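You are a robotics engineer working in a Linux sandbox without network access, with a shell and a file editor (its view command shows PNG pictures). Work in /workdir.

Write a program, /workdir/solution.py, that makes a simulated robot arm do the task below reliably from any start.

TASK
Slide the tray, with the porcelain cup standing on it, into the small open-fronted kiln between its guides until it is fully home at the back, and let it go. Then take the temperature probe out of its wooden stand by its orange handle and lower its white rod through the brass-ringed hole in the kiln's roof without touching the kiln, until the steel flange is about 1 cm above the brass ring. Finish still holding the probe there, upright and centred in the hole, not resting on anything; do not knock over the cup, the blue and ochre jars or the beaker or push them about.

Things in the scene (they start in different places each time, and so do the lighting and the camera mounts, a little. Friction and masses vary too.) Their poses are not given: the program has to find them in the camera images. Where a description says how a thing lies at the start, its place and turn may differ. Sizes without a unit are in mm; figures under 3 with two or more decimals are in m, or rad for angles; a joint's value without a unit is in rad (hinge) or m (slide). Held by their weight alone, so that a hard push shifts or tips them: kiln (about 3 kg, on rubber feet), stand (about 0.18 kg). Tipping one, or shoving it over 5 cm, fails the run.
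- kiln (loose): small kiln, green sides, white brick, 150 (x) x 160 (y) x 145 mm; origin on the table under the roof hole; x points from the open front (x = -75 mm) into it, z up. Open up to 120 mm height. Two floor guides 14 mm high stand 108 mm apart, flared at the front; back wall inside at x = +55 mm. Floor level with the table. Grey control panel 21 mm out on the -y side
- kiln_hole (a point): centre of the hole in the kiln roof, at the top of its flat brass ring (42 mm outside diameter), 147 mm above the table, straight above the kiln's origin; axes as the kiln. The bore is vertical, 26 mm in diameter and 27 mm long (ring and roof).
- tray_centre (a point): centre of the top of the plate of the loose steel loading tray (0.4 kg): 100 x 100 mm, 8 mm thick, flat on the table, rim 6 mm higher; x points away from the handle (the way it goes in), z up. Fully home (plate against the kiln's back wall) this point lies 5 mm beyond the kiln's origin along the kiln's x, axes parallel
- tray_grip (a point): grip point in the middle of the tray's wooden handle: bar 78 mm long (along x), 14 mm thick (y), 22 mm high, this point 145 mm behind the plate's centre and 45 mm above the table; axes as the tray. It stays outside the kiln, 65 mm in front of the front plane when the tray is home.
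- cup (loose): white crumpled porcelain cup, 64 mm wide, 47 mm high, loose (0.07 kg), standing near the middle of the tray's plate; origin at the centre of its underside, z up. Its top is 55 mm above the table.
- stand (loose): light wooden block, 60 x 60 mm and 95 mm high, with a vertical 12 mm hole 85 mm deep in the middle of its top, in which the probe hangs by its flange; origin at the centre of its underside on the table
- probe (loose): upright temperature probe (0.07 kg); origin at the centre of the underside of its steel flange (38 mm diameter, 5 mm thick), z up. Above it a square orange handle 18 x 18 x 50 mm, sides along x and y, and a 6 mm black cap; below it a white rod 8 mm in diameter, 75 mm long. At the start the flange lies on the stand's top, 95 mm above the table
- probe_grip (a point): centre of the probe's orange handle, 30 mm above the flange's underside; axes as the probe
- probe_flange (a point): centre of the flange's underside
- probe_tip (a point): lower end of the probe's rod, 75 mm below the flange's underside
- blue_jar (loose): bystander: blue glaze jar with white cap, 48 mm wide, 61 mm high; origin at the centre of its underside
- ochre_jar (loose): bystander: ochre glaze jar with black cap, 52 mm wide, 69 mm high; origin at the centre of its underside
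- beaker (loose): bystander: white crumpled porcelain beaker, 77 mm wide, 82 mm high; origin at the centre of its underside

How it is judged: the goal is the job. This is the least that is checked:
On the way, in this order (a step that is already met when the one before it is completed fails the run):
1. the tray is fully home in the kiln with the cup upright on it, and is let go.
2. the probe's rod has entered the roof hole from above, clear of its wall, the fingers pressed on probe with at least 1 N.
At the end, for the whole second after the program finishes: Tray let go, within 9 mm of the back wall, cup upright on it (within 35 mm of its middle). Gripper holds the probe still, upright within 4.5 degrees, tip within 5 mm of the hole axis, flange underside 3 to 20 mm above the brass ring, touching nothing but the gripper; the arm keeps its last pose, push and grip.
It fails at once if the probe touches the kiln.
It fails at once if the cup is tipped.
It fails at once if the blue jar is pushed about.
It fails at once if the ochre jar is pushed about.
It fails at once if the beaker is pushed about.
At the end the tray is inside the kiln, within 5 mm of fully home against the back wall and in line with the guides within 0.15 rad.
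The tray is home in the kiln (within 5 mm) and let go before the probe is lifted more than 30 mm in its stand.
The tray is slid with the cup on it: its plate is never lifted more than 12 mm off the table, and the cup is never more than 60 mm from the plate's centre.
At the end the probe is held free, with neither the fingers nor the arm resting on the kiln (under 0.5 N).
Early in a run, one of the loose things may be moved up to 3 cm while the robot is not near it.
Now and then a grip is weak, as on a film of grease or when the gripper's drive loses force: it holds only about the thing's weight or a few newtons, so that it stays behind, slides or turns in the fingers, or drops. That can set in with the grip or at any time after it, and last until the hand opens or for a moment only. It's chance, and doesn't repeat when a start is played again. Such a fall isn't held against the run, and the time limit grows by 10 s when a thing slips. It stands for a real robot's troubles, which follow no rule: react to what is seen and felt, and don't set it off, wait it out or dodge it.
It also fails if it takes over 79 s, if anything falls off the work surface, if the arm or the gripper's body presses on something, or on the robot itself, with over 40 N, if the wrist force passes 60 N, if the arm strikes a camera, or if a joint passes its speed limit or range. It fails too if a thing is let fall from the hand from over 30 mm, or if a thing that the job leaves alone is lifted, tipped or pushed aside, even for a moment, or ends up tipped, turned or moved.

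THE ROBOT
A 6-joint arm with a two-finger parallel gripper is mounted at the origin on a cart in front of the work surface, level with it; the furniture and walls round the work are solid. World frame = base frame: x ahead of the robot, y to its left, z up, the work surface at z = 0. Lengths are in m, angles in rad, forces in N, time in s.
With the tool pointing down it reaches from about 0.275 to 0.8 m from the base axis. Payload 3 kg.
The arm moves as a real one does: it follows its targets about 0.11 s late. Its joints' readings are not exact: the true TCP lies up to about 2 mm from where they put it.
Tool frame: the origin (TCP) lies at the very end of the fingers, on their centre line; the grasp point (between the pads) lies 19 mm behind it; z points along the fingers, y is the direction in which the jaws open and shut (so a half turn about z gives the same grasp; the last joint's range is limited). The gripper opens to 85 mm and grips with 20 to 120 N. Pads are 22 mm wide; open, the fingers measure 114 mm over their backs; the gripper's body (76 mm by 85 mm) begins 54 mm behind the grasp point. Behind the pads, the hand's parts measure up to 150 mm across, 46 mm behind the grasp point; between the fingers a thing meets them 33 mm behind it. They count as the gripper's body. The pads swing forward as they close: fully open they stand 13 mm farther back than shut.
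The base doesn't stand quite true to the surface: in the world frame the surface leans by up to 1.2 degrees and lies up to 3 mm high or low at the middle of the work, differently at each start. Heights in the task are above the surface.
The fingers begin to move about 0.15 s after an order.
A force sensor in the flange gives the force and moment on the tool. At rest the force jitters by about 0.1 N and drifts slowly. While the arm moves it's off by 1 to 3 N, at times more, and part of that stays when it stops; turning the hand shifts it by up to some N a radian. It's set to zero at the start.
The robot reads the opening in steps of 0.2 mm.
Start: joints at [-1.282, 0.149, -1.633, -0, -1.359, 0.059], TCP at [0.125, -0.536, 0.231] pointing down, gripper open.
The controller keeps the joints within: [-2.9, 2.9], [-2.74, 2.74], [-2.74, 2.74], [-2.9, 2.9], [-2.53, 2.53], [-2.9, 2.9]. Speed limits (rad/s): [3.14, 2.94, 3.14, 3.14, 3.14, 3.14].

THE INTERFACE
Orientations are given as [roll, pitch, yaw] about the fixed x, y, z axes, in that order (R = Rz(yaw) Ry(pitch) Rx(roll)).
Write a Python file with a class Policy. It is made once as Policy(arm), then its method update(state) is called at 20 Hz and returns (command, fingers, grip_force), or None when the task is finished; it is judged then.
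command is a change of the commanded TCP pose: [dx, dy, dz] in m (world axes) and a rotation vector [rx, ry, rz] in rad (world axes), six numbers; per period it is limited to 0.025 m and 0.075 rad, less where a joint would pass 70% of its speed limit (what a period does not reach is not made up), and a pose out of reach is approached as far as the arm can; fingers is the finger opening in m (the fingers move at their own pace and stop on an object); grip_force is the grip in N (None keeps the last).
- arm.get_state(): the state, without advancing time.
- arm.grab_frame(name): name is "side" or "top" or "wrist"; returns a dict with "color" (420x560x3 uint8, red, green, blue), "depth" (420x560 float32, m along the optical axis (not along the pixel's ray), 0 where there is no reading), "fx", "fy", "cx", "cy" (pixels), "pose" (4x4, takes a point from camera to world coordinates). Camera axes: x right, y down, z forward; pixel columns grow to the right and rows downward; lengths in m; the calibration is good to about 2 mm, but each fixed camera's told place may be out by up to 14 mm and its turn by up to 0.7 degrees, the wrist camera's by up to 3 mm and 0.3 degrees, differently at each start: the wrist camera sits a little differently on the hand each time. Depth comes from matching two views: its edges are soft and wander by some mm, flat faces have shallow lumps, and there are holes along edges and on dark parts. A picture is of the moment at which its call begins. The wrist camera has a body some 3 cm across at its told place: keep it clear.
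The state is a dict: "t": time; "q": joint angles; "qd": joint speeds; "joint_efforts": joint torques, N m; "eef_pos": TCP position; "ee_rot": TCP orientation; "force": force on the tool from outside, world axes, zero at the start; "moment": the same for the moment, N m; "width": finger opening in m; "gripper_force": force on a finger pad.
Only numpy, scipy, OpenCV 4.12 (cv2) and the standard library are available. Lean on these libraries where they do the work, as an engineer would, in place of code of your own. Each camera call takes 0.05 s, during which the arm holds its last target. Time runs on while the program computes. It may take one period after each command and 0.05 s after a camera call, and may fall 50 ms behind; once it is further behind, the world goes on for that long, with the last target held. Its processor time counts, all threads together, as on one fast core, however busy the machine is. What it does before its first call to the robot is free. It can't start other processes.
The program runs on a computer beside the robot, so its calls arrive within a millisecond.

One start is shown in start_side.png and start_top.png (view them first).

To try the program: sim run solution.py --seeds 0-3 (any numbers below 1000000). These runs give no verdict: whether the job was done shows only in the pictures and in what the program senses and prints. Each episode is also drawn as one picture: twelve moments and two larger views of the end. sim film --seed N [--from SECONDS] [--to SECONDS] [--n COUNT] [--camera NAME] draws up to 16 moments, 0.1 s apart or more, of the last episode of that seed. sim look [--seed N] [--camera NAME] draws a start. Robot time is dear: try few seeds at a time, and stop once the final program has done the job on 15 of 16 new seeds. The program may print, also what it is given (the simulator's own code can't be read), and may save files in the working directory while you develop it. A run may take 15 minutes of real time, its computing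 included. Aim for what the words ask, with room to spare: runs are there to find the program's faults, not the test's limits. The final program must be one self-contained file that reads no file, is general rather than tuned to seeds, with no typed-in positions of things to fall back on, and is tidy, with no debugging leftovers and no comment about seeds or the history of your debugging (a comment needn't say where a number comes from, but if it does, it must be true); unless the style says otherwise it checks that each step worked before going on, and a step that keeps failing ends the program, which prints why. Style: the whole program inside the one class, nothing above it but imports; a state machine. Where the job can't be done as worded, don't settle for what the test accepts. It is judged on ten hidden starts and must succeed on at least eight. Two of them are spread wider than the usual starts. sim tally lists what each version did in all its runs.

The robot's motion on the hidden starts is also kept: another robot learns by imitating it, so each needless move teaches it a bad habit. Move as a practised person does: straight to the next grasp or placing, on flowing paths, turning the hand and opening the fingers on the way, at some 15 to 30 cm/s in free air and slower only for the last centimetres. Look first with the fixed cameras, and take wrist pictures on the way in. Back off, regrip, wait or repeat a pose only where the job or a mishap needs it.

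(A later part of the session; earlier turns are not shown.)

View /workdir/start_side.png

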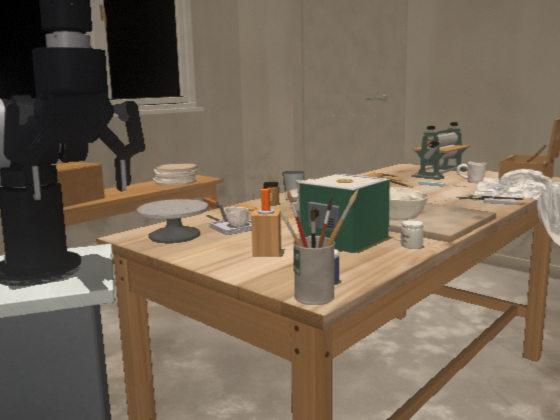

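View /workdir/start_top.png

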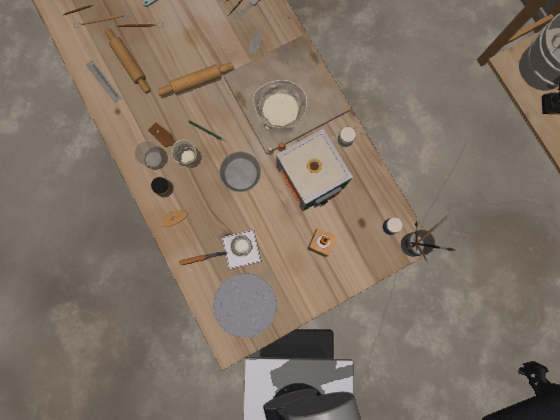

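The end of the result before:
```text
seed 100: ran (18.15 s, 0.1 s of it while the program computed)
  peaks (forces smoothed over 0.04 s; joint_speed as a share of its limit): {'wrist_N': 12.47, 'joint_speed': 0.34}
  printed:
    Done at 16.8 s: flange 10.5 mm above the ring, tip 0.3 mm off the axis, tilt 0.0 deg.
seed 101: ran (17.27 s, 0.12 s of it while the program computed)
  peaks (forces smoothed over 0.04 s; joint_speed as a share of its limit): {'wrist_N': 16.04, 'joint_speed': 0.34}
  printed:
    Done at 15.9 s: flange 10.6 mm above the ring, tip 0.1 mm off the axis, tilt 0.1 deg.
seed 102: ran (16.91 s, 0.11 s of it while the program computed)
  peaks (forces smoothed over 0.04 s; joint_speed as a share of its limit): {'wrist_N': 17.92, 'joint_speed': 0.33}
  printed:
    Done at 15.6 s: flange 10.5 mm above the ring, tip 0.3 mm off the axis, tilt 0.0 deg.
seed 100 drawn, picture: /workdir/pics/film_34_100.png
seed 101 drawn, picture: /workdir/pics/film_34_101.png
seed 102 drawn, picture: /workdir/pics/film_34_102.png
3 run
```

```bash
cd /workdir && sed -n 305,785p solution.py | head -c 29000
```

View /workdir/pics/film_34_100.png

View /workdir/pics/film_34_101.png

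View /workdir/pics/film_34_102.png

```text
            if view and placed and self._steady(0.6) and abs(self.state["qd"]).max() < 0.01:
                print(f"Done at {self.state['t']:.1f} s: flange {gap * 1e3:.1f} mm above the ring, tip "
                      f"{np.linalg.norm(off) * 1e3:.1f} mm off the axis, tilt {np.degrees(self._held_tilt()):.1f} deg.")
                return "done"
            self._resync()
            step = self._insertion() - self.pose
            yield self._order(self.pose if placed else self.pose + 0.3 * step)
        return self._give_up("the probe does not stay in place")

    def _state_set_probe_down(self):
        """Lowers a slipping probe back on to its stand."""
        yield from self._hold(0.15)
        if self._watch_probe(self._look("wrist")) != "lost":
            low = self._above(self.pose, self._hand()[2, 3] - self.pose[2] + self.probe[3] - self._held_point(0)[2])
            path = self._path([self.pose, (self.pose + low) / 2, low])
            while not path.done and self._force()[2] < 10:
                yield self._advance(path, speed=self._easing(path.left, 0.01, 0.04))
            if not path.done:
                self._stop()
        return "regrip_probe"

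    def _state_regrip_probe(self):
        """Opens the hand and takes the standing probe afresh."""
        yield from self._let_go(0.04)
        probe = self._measure_probe(self._look("wrist"), self.probe)
        if probe is None or np.linalg.norm(probe[:2] - self.pose[:2]) > 0.012:
            return "reach_probe"
        self.probe = probe
        goal = self._probe_grasp(self.pose[3])
        yield from self._follow([self.pose, (self.pose + goal) / 2, goal], 0.1)
        return "grip_probe"

    def _state_find_probe(self):
        """Looks for a lost probe: hanging in the stand or the roof hole, or lying about."""
        yield from self._let_go()
        middle = (self.stand[:2] + self.kiln[:2]) / 2
        for xy in (self.pose[:2], middle, self.stand[:2], self.kiln[:2]):
            yaw = np.arctan2(xy[1], xy[0]) + np.clip(self.pose[3] - np.arctan2(xy[1], xy[0]), -2, 2)
            up, vantage = np.r_[self.pose[:2], self.CRUISE_Z, self.pose[3:]], np.r_[xy, self.CRUISE_Z, yaw, 0]
            yield from self._follow([self.pose, up, vantage], self.FREE_SPEED)
            for _ in range(10):
                self._resync()
                yield self._order(self.pose)
            view = self._look("wrist")
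            for seat in (self.stand, np.r_[self.ring[:2], 0, self.ROOF_Z]):
                probe = self._measure_probe(view, seat)
                if probe is not None and np.linalg.norm(probe[:2] - seat[:2]) < 0.03:
                    self.probe = probe
                    return "reach_probe"
            self.lying = self._measure_lying_probe(view)
            if self.lying is not None:
                return "pick_up_probe"
        return self._retry("find_probe", "the probe is nowhere to be seen", 1)

    def _state_pick_up_probe(self):
        """Takes a lying probe with the hand leaning over its cap end, and turns it upright on the way to the kiln."""
        lean = next((lean for lean in (0.8, 0.6, 0.45) if self._hand_fits(self._lying_grasp(lean))), None)
        if lean is None:
            return self._give_up("the probe lies where the hand cannot get at it")
        goal = self._lying_grasp(lean)
        path = self._path([self.pose, np.r_[goal[:2], max(self.CRUISE_Z, goal[2] + 0.14), goal[3:]],
                           self._above(goal, 0.12), self._above(goal, 0.05), goal], tied=4)
        sightings = []
        while not path.done:
            view = self._glance(0.3) if 0.03 < path.left < 0.2 else None
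            if view:
                lying = self._measure_lying_probe(view)
                if lying is not None:
                    lying[2] = self._nearest(lying[2], self.lying[2], np.pi)
                    self.lying = self._agreed(sightings, lying, self.lying)
            yield self._advance(path, self._lying_grasp(lean), self._easing(path.left, 0.025, 0.04))
        if not (yield from self._take_probe()):
            return self._retry("find_probe", "the fingers missed the lying probe", 2)
        self.final_yaw = np.arctan2(self.ring[1], self.ring[0]) + 1.9
        start, goal = self.pose.copy(), self._insertion()
        self.path = self._path([start, self._above(start, 0.05), np.r_[start[:2], self.CRUISE_Z, start[3:]],
                                np.r_[start[:2], self.CRUISE_Z + 0.03, (start[3:] + goal[3:]) / 2],
                                self._above(goal, 0.14), self._above(goal, 0.09), goal], tied=3)
        return "carry_probe"

    # ------------------------------------------------------------------ the held probe

    def _take_probe(self):
        """Closes the fingers; tells whether the probe is felt and seen between them."""
        self.opening, self.grip = 0.0, self.PROBE_FORCE
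        gripped = yield from self._await_grip(self.PROBE_WIDTH)
        self.held = self._probe_in_hand(self._look("wrist")) if gripped else None
        self.sightings, self.steady_since = [self.held], self.state["t"]
        self.next_picture = self.state["t"] + 0.2
        return self.held is not None

    def _watch_probe(self, view):
        """Follows the probe in the fingers and the ring below. Returns 'lost', 'slipped' or None."""
        if self.state["width"] < self.PROBE_WIDTH - 0.005:
            return "lost"
        if self._grip_is_weak():
            self.grip = self.FULL_FORCE
        if view is None:
            return None
        if abs(self.pose[4]) < 0.3 and self._in_sight(self.ring, 40) and self._held_point(0)[2] > self.RING_Z + 0.045:
            self.ring = self._agreed(self.rings, self._measure_ring(view, self.ring[:2]), self.ring)
        held = self._probe_in_hand(view)
        if held is None:
            self.steady_since = self.state["t"]
            return "slipped"
        slipped = (abs(held - self.held) > [0.0025, 0.0025, 0.0015, 0.035]).any()
        if slipped:
            self.sightings, self.steady_since, self.grip = [], self.state["t"], self.FULL_FORCE
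        self.sightings = self.sightings[-7:] + [held]
        self.held = np.mean(self.sightings, axis=0)
        return "slipped" if slipped else None

    def _steady(self, seconds):
        return self.state["t"] - self.steady_since > seconds

    def _grip_is_weak(self):
        return self.state["gripper_force"] < 0.3 * self.grip

    def _held_point(self, below_flange):
        """Where a point on the held probe's axis is now."""
        tilt = self.held[3]
        return self._apply(self._hand(), self.held[:3] + below_flange * np.array([np.sin(tilt), 0, np.cos(tilt)]))

    def _held_tilt(self):
        return np.linalg.norm((self._held_point(1.0) - self._held_point(0))[:2])

    def _insertion(self):
        """The hand pose that has the held probe upright in the hole."""
        pose = np.r_[0, 0, 0, self.final_yaw, self.held[3]]
        pose[:3] = self.ring + [0, 0, self.FLANGE_GAP] - self._matrix(pose)[:3, :3] @ self.held[:3]
        return pose

    # ------------------------------------------------------------------ grasps and plans

    def _handle(self, tray):
        return tray[:2] - self.HANDLE_BACK * self._heading(tray[2])

    def _tray_grasp(self):
        """The wrist camera goes on the side away from the kiln."""
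        xy = self._handle(self.tray)
        yaw = self._nearest(self.tray[2] + np.pi, np.arctan2(xy[1], xy[0]))
        return np.r_[xy, self.HANDLE_Z - self.GRASP_BACK + 0.004, yaw, 0]

    def _probe_grasp(self, yaw, most_twist=2.8):
        """Square to the handle and nearest to a yaw, as far as the last joint's range allows."""
        azimuth = min(np.arctan2(self.probe[1], self.probe[0]), np.arctan2(self.kiln[1], self.kiln[0]))
        yaw = self._nearest(self.probe[2], yaw, np.pi / 2)
        if yaw > azimuth + most_twist:
            yaw -= np.pi / 2
        return np.r_[self.probe[:2], self.probe[3] + self.PROBE_GRIP - self.GRASP_BACK, yaw, 0]

    def _lying_grasp(self, lean):
        """As deep round the lying handle as the fingertips can go without touching what it lies on."""
        x, y, heading, z, floor = self.lying
        azimuth = np.arctan2(y, x)
        pose = np.r_[x, y, z, azimuth + np.clip(self._nearest(heading - azimuth, 0), -2.65, 2.65), -lean]
        depth = min((z - floor - 0.003 - 0.011 * np.sin(lean)) / np.cos(lean), 0.012)
        pose[:3] += depth * self._matrix(pose)[:3, 2]
        return pose

    def _hand_fits(self, pose):
        """Whether the hand and its camera are above everything that stands on the table."""
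        fingers = itertools.product((-0.011, 0.011), (-0.035, 0.035), (-0.005, -0.03))
        body = itertools.product((-0.038, 0, 0.038), (-0.06, -0.02, 0.02, 0.06), np.arange(-0.07, -0.3, -0.03))
        points = self._apply(self._matrix(pose), np.array([*fingers, *body, self.mount[:3, 3] + [0.02, 0, 0]]))
        clutter = cv2.dilate(self.heights, np.ones((7, 7), np.uint8))
        in_kiln = self._local(points[:, :2], self.kiln)
        tops = np.max([self.ROOF_Z * (self._box_distance(in_kiln + [0, 0.01], self.KILN_HALF + [0, 0.01]) < 0.005),
                       self.HANDLE_TOP * (self._box_distance(in_kiln + [0.13, 0], [0.055, 0.007]) < 0.02),
                       self.STAND_Z * (np.linalg.norm(points[:, :2] - self.stand[:2], axis=1) < 0.045),
                       self._read_map(clutter, points[:, 0], points[:, 1])], axis=0)
        return (points[:, 2] > tops).all()

    def _read_map(self, grid, x, y):
        return ndimage.map_coordinates(grid, (np.array([x, y]) + 1) / self.CELL, order=1, mode="nearest")

    def _check_scene(self):
        """A second top picture: follows a kiln or stand that was moved, then maps the table."""
        view, first = self._look("top"), self.first
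        kiln, probe = self._spot_kiln(view), self._spot_probe(view)
        if first.kiln is not None:
            if kiln is not None and np.linalg.norm(kiln[:2] - first.kiln[:2]) > 0.004:
                # The wrist camera saw it before or after the move; the tray's sightings tell which.
                moved = np.r_[kiln[:2] - first.kiln[:2], self._nearest(kiln[2] - first.kiln[2], 0)]
                expected = kiln[:2] + self._handle(self.tray) - self._handle(first.tray)
                self.kiln = min((self.kiln, self.kiln + moved), key=lambda k: np.linalg.norm(k[:2] - expected))
            self.top_shift = self.kiln[:2] - (first.kiln if kiln is None else kiln)[:2]
            first.own = first.kiln + np.r_[self.top_shift, 0], first.tray + np.r_[self.top_shift, 0]
            self.probe[:2] += self.top_shift
        if probe is not None:
            self.probe[:2] = probe[:2] + self.top_shift
        self._map_obstacles()

    def _map_obstacles(self):
        """Heights of, and signed distance from, what stands on the table, bar the kiln and the tray.

        Wrist pictures count wherever they show the table; the top camera fills in the rest.
        """
        size = round(2 / self.CELL)

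        def cells(xy):
            return tuple(np.round((xy + 1) / self.CELL).astype(int).clip(0, size - 1).T)

        def heights(points):
            points = points[(points[:, 2] > 0.011) & (points[:, 2] < 0.25)]
            for kiln, tray in ((self.kiln, self.tray), self.first.own):
                in_kiln, in_tray = self._local(points[:, :2], kiln), self._local(points[:, :2], tray)
                points = points[(self._box_distance(in_kiln, self.KILN_HALF) > 0.03)
                                & (self._box_distance(in_tray, self.PLATE_HALF) > 0.012)
                                & (self._box_distance(in_tray + [0.115, 0], [0.07, 0.007]) > 0.018)]
            grid = np.zeros((size, size), np.float32)
            np.maximum.at(grid, cells(points[:, :2]), points[:, 2].astype(np.float32))
            return grid

        view, wrist = self.first.view, np.vstack(self.wrist_points)
        top = heights(view.points[(view.points[..., 2] > 0.016) | (view.warmth < -0.12)] + np.r_[self.top_shift, 0])
        top[cells(wrist[abs(wrist[:, 2]) < 0.011, :2])] = 0
        self.heights = np.maximum(top, heights(wrist))
        blocked = cv2.morphologyEx((self.heights > 0).astype(np.uint8), cv2.MORPH_CLOSE, np.ones((3, 3), np.uint8))
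        cv2.drawContours(blocked, cv2.findContours(blocked, cv2.RETR_EXTERNAL, cv2.CHAIN_APPROX_NONE)[0], -1, 1, -1)
        blocked = cv2.morphologyEx(blocked, cv2.MORPH_OPEN, np.ones((3, 3), np.uint8))
        cv2.circle(blocked, np.array(cells(self.probe[1::-1])), round(0.036 / self.CELL), 1, -1)
        outside, inside = (cv2.distanceTransform(g, cv2.DIST_L2, 5) for g in (1 - blocked, blocked))
        self.clearance = cv2.GaussianBlur(outside - inside, (0, 0), 1) * self.CELL

    def _plan_slide(self):
        """Tray poses from here to just past home: a short, smooth curve that keeps clear of things."""
        start = np.r_[self._local(self.tray[:2], self.kiln), self._nearest(self.tray[2] - self.kiln[2], 0)]
        inside, end = np.array([-0.075, 0, 0]), np.array([self.HOME_X + 0.018, 0, 0])
        side = np.linspace(-1, 1, 8) * self.PLATE_HALF
        outline = np.array([complex(x, y) for x in side for y in side if max(abs(x), abs(y)) == side[-1]]
                           + [-0.09, -0.18, -0.145 + 0.035j, -0.145 - 0.035j])
        knots = np.r_[0, 0, 0, np.linspace(0, 1, 5), 1, 1, 1]
        spline = BSpline.design_matrix(np.linspace(0, 1, 24), knots, 3).toarray()

        def route(free):
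            return spline @ np.vstack([start, free.reshape(4, 3), inside - [0.02, 0, 0], inside])

        def gaps(poses):
            swept = outline * np.exp(1j * poses[:, 2:]) + poses[:, :1] + 1j * poses[:, 1:2]
            walls = self._box_distance(np.stack([swept.real, abs(swept.imag) - 0.072], -1), [0.076, 0.010])
            placed = swept * np.exp(1j * self.kiln[2]) + complex(*self.kiln[:2])
            return swept, walls.min(1), self._read_map(self.clearance, placed.real, placed.imag).min(1)

        def cost(free):
            poses = route(free)
            swept, walls, rest = gaps(poses)
            ends = swept[:, [0, -5, -3]]  # two opposite corners and the handle's end
            steps, bends = np.diff(ends, axis=0).ravel(), np.diff(ends, 2, axis=0).ravel()
            entered = np.clip((poses[:, 0] + 0.16) / 0.04, 0, 1)
            return np.r_[steps.real, steps.imag, 4 * bends.real, 4 * bends.imag,
                         6 * (0.012 - walls).clip(0), 1.5 * (0.022 - rest).clip(0), 5 * (0.008 - rest).clip(0),
                         3 * entered * (poses[:, 1] + self.PLATE_HALF * poses[:, 2]), 0.15 * entered * poses[:, 2]]

        if start[0] < -0.125 or abs(start[1]) > 0.03:
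            guess = np.linspace(start, [-0.135, 0, 0], 5)[1:]
            guess[:, 0] = np.minimum(guess[:, 0], -0.125 - 0.3 * abs(guess[:, 1]).clip(0, 0.1))
            fit = least_squares(cost, guess.ravel(), x_scale=np.tile([1, 1, 8], 4), ftol=3e-3, max_nfev=14)
            poses = np.vstack([route(fit.x), np.linspace(inside, end, 7)[1:]])
        else:
            poses = np.vstack([start, np.linspace([start[0], 0, 0], end, 7)[1:]])
        return np.c_[self._placed(poses[:, :2], self.kiln), poses[:, 2] + self.kiln[2]]

    # ------------------------------------------------------------------ motion

    def _path(self, points, tied=0):
        """A smooth path shaped by control poses; the last `tied` of them follow the goal."""
        points = np.array(points, float)
        n = len(points)
        knots = np.r_[0, 0, np.linspace(0, 1, n - 1), 1, 1]
        curve = BSpline(knots, np.c_[points, np.arange(n) >= n - tied], 2)
        u = np.linspace(0, 1, 400)
        steps = np.diff(curve(u)[:, :5], axis=0) * [1, 1, 1, self.TURN_RADIUS, self.TURN_RADIUS]
        lengths = np.maximum(np.hypot(np.linalg.norm(steps[:, :3], axis=1),
                                      0.7 * np.linalg.norm(steps[:, 3:], axis=1)),
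                             np.linalg.norm(steps[:, 3:], axis=1) * 1.1) + 1e-9
        arc = np.r_[0, np.cumsum(lengths)]
        bend = np.linalg.norm(np.gradient(steps[:, :3] / lengths[:, None], axis=0), axis=1) / lengths
        limit = np.r_[np.clip(np.sqrt(1.0 / (bend + 1e-6)), 0.04, self.FREE_SPEED), 0]
        # Brake ahead of bends and of the end.
        limit = np.sqrt(np.minimum.accumulate((limit ** 2 + 2 * 0.5 * arc)[::-1])[::-1] - 2 * 0.5 * arc + 1e-9)
        return SimpleNamespace(curve=curve, u=u, arc=arc, limit=limit, end=points[-1], gone=0.0, left=arc[-1],
                               speed=0.0, shift=np.zeros((2, 5)), bridging=False, done=False)

    def _advance(self, path, goal=None, speed=1.0, offset=0.0):
        """The next order along a path, bending it smoothly towards the latest goal."""
        # A picture costs a period; the orders before and after it each make up half.
        dt = self.DT * (1.5 if self.picture_next != path.bridging else 1)
        path.bridging = self.picture_next
        wanted = min(speed, max(np.interp(path.gone + path.speed * dt / 2, path.arc, path.limit), 0.012))
        path.speed = np.clip(wanted, path.speed - 1.0 * dt, path.speed + 0.6 * dt)
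        path.gone = min(path.gone + path.speed * dt, path.arc[-1])
        path.left = path.arc[-1] - path.gone
        shift = np.zeros(5) if goal is None else goal - path.end
        most = self.DT * np.array([0.12, 0.12, 0.12, 0.7, 0.7])
        path.shift[0] += np.clip(0.45 * (shift - path.shift[0]), -most, most)
        path.shift[1] += 0.45 * (path.shift[0] - path.shift[1])
        path.done = path.left == 0 and (abs(shift - path.shift[1]) < [5e-4, 5e-4, 5e-4, 0.01, 0.01]).all()
        point = path.curve(np.interp(path.gone, path.arc, path.u))
        return self._order(point[:5] + point[5] * path.shift[1] + offset)

    @staticmethod
    def _easing(left, stretch, speed):
        """Speed limit that brakes to `speed` for the last `stretch` of a path."""
        return np.sqrt(speed ** 2 + 2 * 0.35 * max(left - stretch, 0))

    def _order(self, pose):
        """The order that takes the commanded TCP to a hand pose."""
        self.pose = np.array(pose, float)
        lean = self.plane - self.steer_plane
        self.steer_plane += lean * 0.001 / max(abs(lean).max(), 0.001)
        target = self._table_frame(self.steer_plane) @ self._matrix(self.pose)
        move = target[:3, 3] - self.sent_pos
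        turn = Rotation.from_matrix(target[:3, :3] @ self.sent_rot.T).as_rotvec()
        move *= 0.024 / max(np.linalg.norm(move), 0.024)
        turn *= 0.073 / max(np.linalg.norm(turn), 0.073)
        self.sent_pos = self.sent_pos + move
        self.sent_rot = Rotation.from_rotvec(turn).as_matrix() @ self.sent_rot
        return np.r_[move, turn], self.opening, self.grip

    def _hold(self, seconds):
        for _ in range(round(seconds / self.DT)):
            yield self._order(self.pose)

    @staticmethod
    def _rise(start, z):
        """Control poses that first take a low hand straight up."""
        return [np.r_[start[:2], h, start[3:]] for h in (start[2] + 0.03, z)] if start[2] < 0.2 else []

    def _follow(self, points, speed):
        path = self._path(points)
        while not path.done:
            yield self._advance(path, speed=speed)

    def _resync(self):
        """At rest, takes up what the arm has left undone of its orders, as it does at a joint's speed limit."""
        rot = Rotation.from_euler("xyz", self.state["ee_rot"]).as_matrix()
        behind = (np.linalg.norm(self.state["eef_pos"] - self.sent_pos) > 0.003
                  or Rotation.from_matrix(rot @ self.sent_rot.T).magnitude() > 0.015)
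        self.stuck = self.stuck + 1 if behind and abs(self.state["qd"]).max() < 0.015 else 0
        if self.stuck > 6:
            self.sent_pos, self.sent_rot, self.stuck = np.array(self.state["eef_pos"], float), rot, 0

    def _stop(self):
        """Takes the target back to where the hand is, which ends any push."""
        self.pose[:3] = self._hand()[:3, 3]

    def _let_go(self, width=0.028):
        self.opening = self.OPENING
        for _ in range(15):
            yield self._order(self.pose)
            if self.state["width"] > width:
                return

    def _await_grip(self, thickness):
        """Waits for the closing fingers to stop; tells whether they hold something this thick."""
        for _ in range(20):
            before = self.state["width"]
            yield self._order(self.pose)
            if self.state["width"] < thickness + 0.004 and before - self.state["width"] < 5e-4:
                break
        return abs(self.state["width"] - thickness) < 0.004

    def _tare(self):
        """Splits the idle reading into a part that turns with the hand and a vertical part."""
        x, y, z = self.state["force"]
        self.force_zero = complex(x, y) / (np.exp(1j * self.pose[3]) - np.exp(1j * self.start_yaw)), z

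    def _force(self):
        """Force on the tool, less its idle reading."""
        x, y, z = self.state["force"]
        turned = np.exp(1j * self.state["ee_rot"][2]) - np.exp(1j * self.start_yaw)
        level = complex(x, y) - self.force_zero[0] * turned
        return np.array([level.real, level.imag, z - self.force_zero[1]])

    def _hand(self, state=None):
        """Measured tool frame."""
        state = state or self.state
        world = np.eye(4)
        world[:3, :3], world[:3, 3] = Rotation.from_euler("xyz", state["ee_rot"]).as_matrix(), state["eef_pos"]
        return np.linalg.inv(self._table_frame(self.plane)) @ world

    # ------------------------------------------------------------------ pictures

    def _calibrate_wrist(self):
        """Corrects the wrist camera's told place from where it sees the open pads' inner corners."""
        view = self._look("wrist")
        grey = np.log(view.colour.mean(2, dtype=np.float32) + 10)
        width = self.state["width"]
        told = np.array([self._apply(view.hand, self.PAD_TIP_OPEN + [0, s * width / 2, 0]) for s in (-1, 1)])
        corners = self._project(view, told)
        down, inwards = np.mgrid[-3:17, -12:7]
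        pad = np.clip(down + 0.5, 0, 1) * np.clip(0.5 + 0.12 * down - inwards, 0, 1)
        template = np.where((abs(down) <= 2) & (inwards < 0) | (abs(0.12 * down - inwards) <= 3), 0.5 - pad, 0)
        template[template > 0] /= template[template > 0].sum()
        template[template < 0] /= -template[template < 0].sum()
        rays = []
        for (u, v), inward in zip(np.round(corners).astype(int), np.sign(corners[::-1, 0] - corners[:, 0])):
            patch = grey[np.ix_(v + np.arange(-17, 31), u + int(inward) * np.arange(-26, 21))]
            col, row = self._summit(cv2.matchTemplate(patch, template.astype(np.float32), cv2.TM_CCORR)) - 14
            rays.append(np.linalg.solve(view.K, [u + inward * col, v + row, 1]))
        seen = np.array(rays) * width / np.linalg.norm(rays[0] - rays[1])
        shift = view.hand[:3, :3].T @ (told.mean(0) - self._apply(view.pose, seen.mean(0)))
        if abs(shift).max() < 0.008:
            self.camera_shift += shift
        self.mount = np.linalg.inv(view.hand) @ view.pose
        self.wrist_K = view.K

    def _in_sight(self, point, margin):
        """Whether the wrist camera has a point in view, clear of the fingers."""
        view = SimpleNamespace(pose=self._hand() @ self.mount, K=self.wrist_K)
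        u, v = self._project(view, point)
        return margin < u < 560 - margin and margin < v < 330 - margin

    def _glance(self, interval, mapping=False):
        """A wrist picture, if one is due. It is announced a period ahead, so that the motion can bridge it."""
        if self.picture_next:
            self.picture_next = False
            return self._look("wrist", mapping)
        if self.state["t"] >= self.next_picture:
            self.picture_next, self.next_picture = True, self.state["t"] + interval - 0.01
        return None

    def _look(self, camera, mapping=False):
        """A picture with its 3-D points and two shadow-proof colour measures, both 0 for the table's wood:
        warmth, log(red / blue), and redness, log(red / green)."""
        state = self.arm.get_state()
        frame = self.arm.grab_frame(camera)
        K = np.array([[frame["fx"], 0, frame["cx"]], [0, frame["fy"], frame["cy"]], [0, 0, 1]])
        depth = np.where(frame["depth"] > 0, frame["depth"], np.float32(np.nan))
        local = cv2.merge([(self.pixels[0] - np.float32(K[0, 2])) * depth / np.float32(K[0, 0]),
                           (self.pixels[1] - np.float32(K[1, 2])) * depth / np.float32(K[1, 1]), depth])
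        pose = np.array(frame["pose"], float)
        if camera == "top":
            if self.top_frame is None:
                plane, middle = self._fit_plane(self._apply(pose, local[::3, ::3].reshape(-1, 3)), 0.04)
                self.top_frame = self._table_frame(plane)
                self.plane = plane - [0, 0, middle[2]]
            table = self.top_frame
        else:
            pose[:3, 3] += Rotation.from_euler("xyz", state["ee_rot"]).apply(self.camera_shift)
            if mapping:
                self.table_points.append(self._apply(pose, local[::10, ::10].reshape(-1, 3)))
                self.plane = self._fit_plane(np.vstack(self.table_points), 0.02)[0]
            table = self._table_frame(self.plane)
        pose = np.linalg.inv(table) @ pose
        points = cv2.transform(local, pose[:3])
        if mapping:
            self.wrist_points.append(points[:270:2, ::2].reshape(-1, 3))
        red, green, blue = cv2.split(cv2.log(frame["color"].astype(np.float32) + 4))
        tint = np.array([red - blue, red - green])
        on_table = abs(points[::6, ::6, 2]) < 0.005
        if on_table.sum() > 1500 or (camera == "top" and on_table.any()):
            self.wood[camera] = np.median(tint[:, ::6, ::6][:, on_table], axis=1)
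        warmth, redness = tint - self.wood.get(camera, np.zeros(2, np.float32))[:, None, None]
        return SimpleNamespace(colour=frame["color"], warmth=warmth, redness=redness, points=points,
                               pose=pose, K=K, hand=self._hand(state))

    @staticmethod
    def _fit_plane(points, band):
        """The table within the arm's reach as z = a x + b y + c, and the middle of its points."""
        reach = np.hypot(points[:, 0], points[:, 1])
        points = points[(abs(points[:, 2]) < band) & (reach > 0.28) & (reach < 0.95)]
        basis = np.c_[points[:, :2], np.ones(len(points))]
        plane = np.array([0, 0, np.median(points[:, 2])])
        for share in (0.4, 0.25, 0.15, 0.12):
            near = abs(basis @ plane - points[:, 2]) < share * band
            plane = np.linalg.lstsq(basis[near], points[near, 2], rcond=None)[0]
        return plane, points[near].mean(0)

    def _overhead(self, view, image, centre, z, cell, half):
        """An image resampled on the level plane at height z: columns along x and rows along y of a pose."""
        c, s = np.cos(centre[2]) * cell, np.sin(centre[2]) * cell
        corner = self._placed(np.array([-half, -half]) * cell, centre)
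        grid = np.array([[c, -s, corner[0]], [s, c, corner[1]], [0, 0, z], [0, 0, 1]])
        return cv2.warpPerspective(image, view.K @ np.linalg.inv(view.pose)[:3] @ grid, (2 * half + 1,) * 2,
                                   flags=cv2.INTER_LINEAR | cv2.WARP_INVERSE_MAP)

    def _spot_kiln(self, view):
        """The kiln in a top picture: a flat roof with a ring. Its front shows the red floor and faces the tray."""
        roof = abs(view.points[..., 2] - self.ROOF_Z) < 0.015
```

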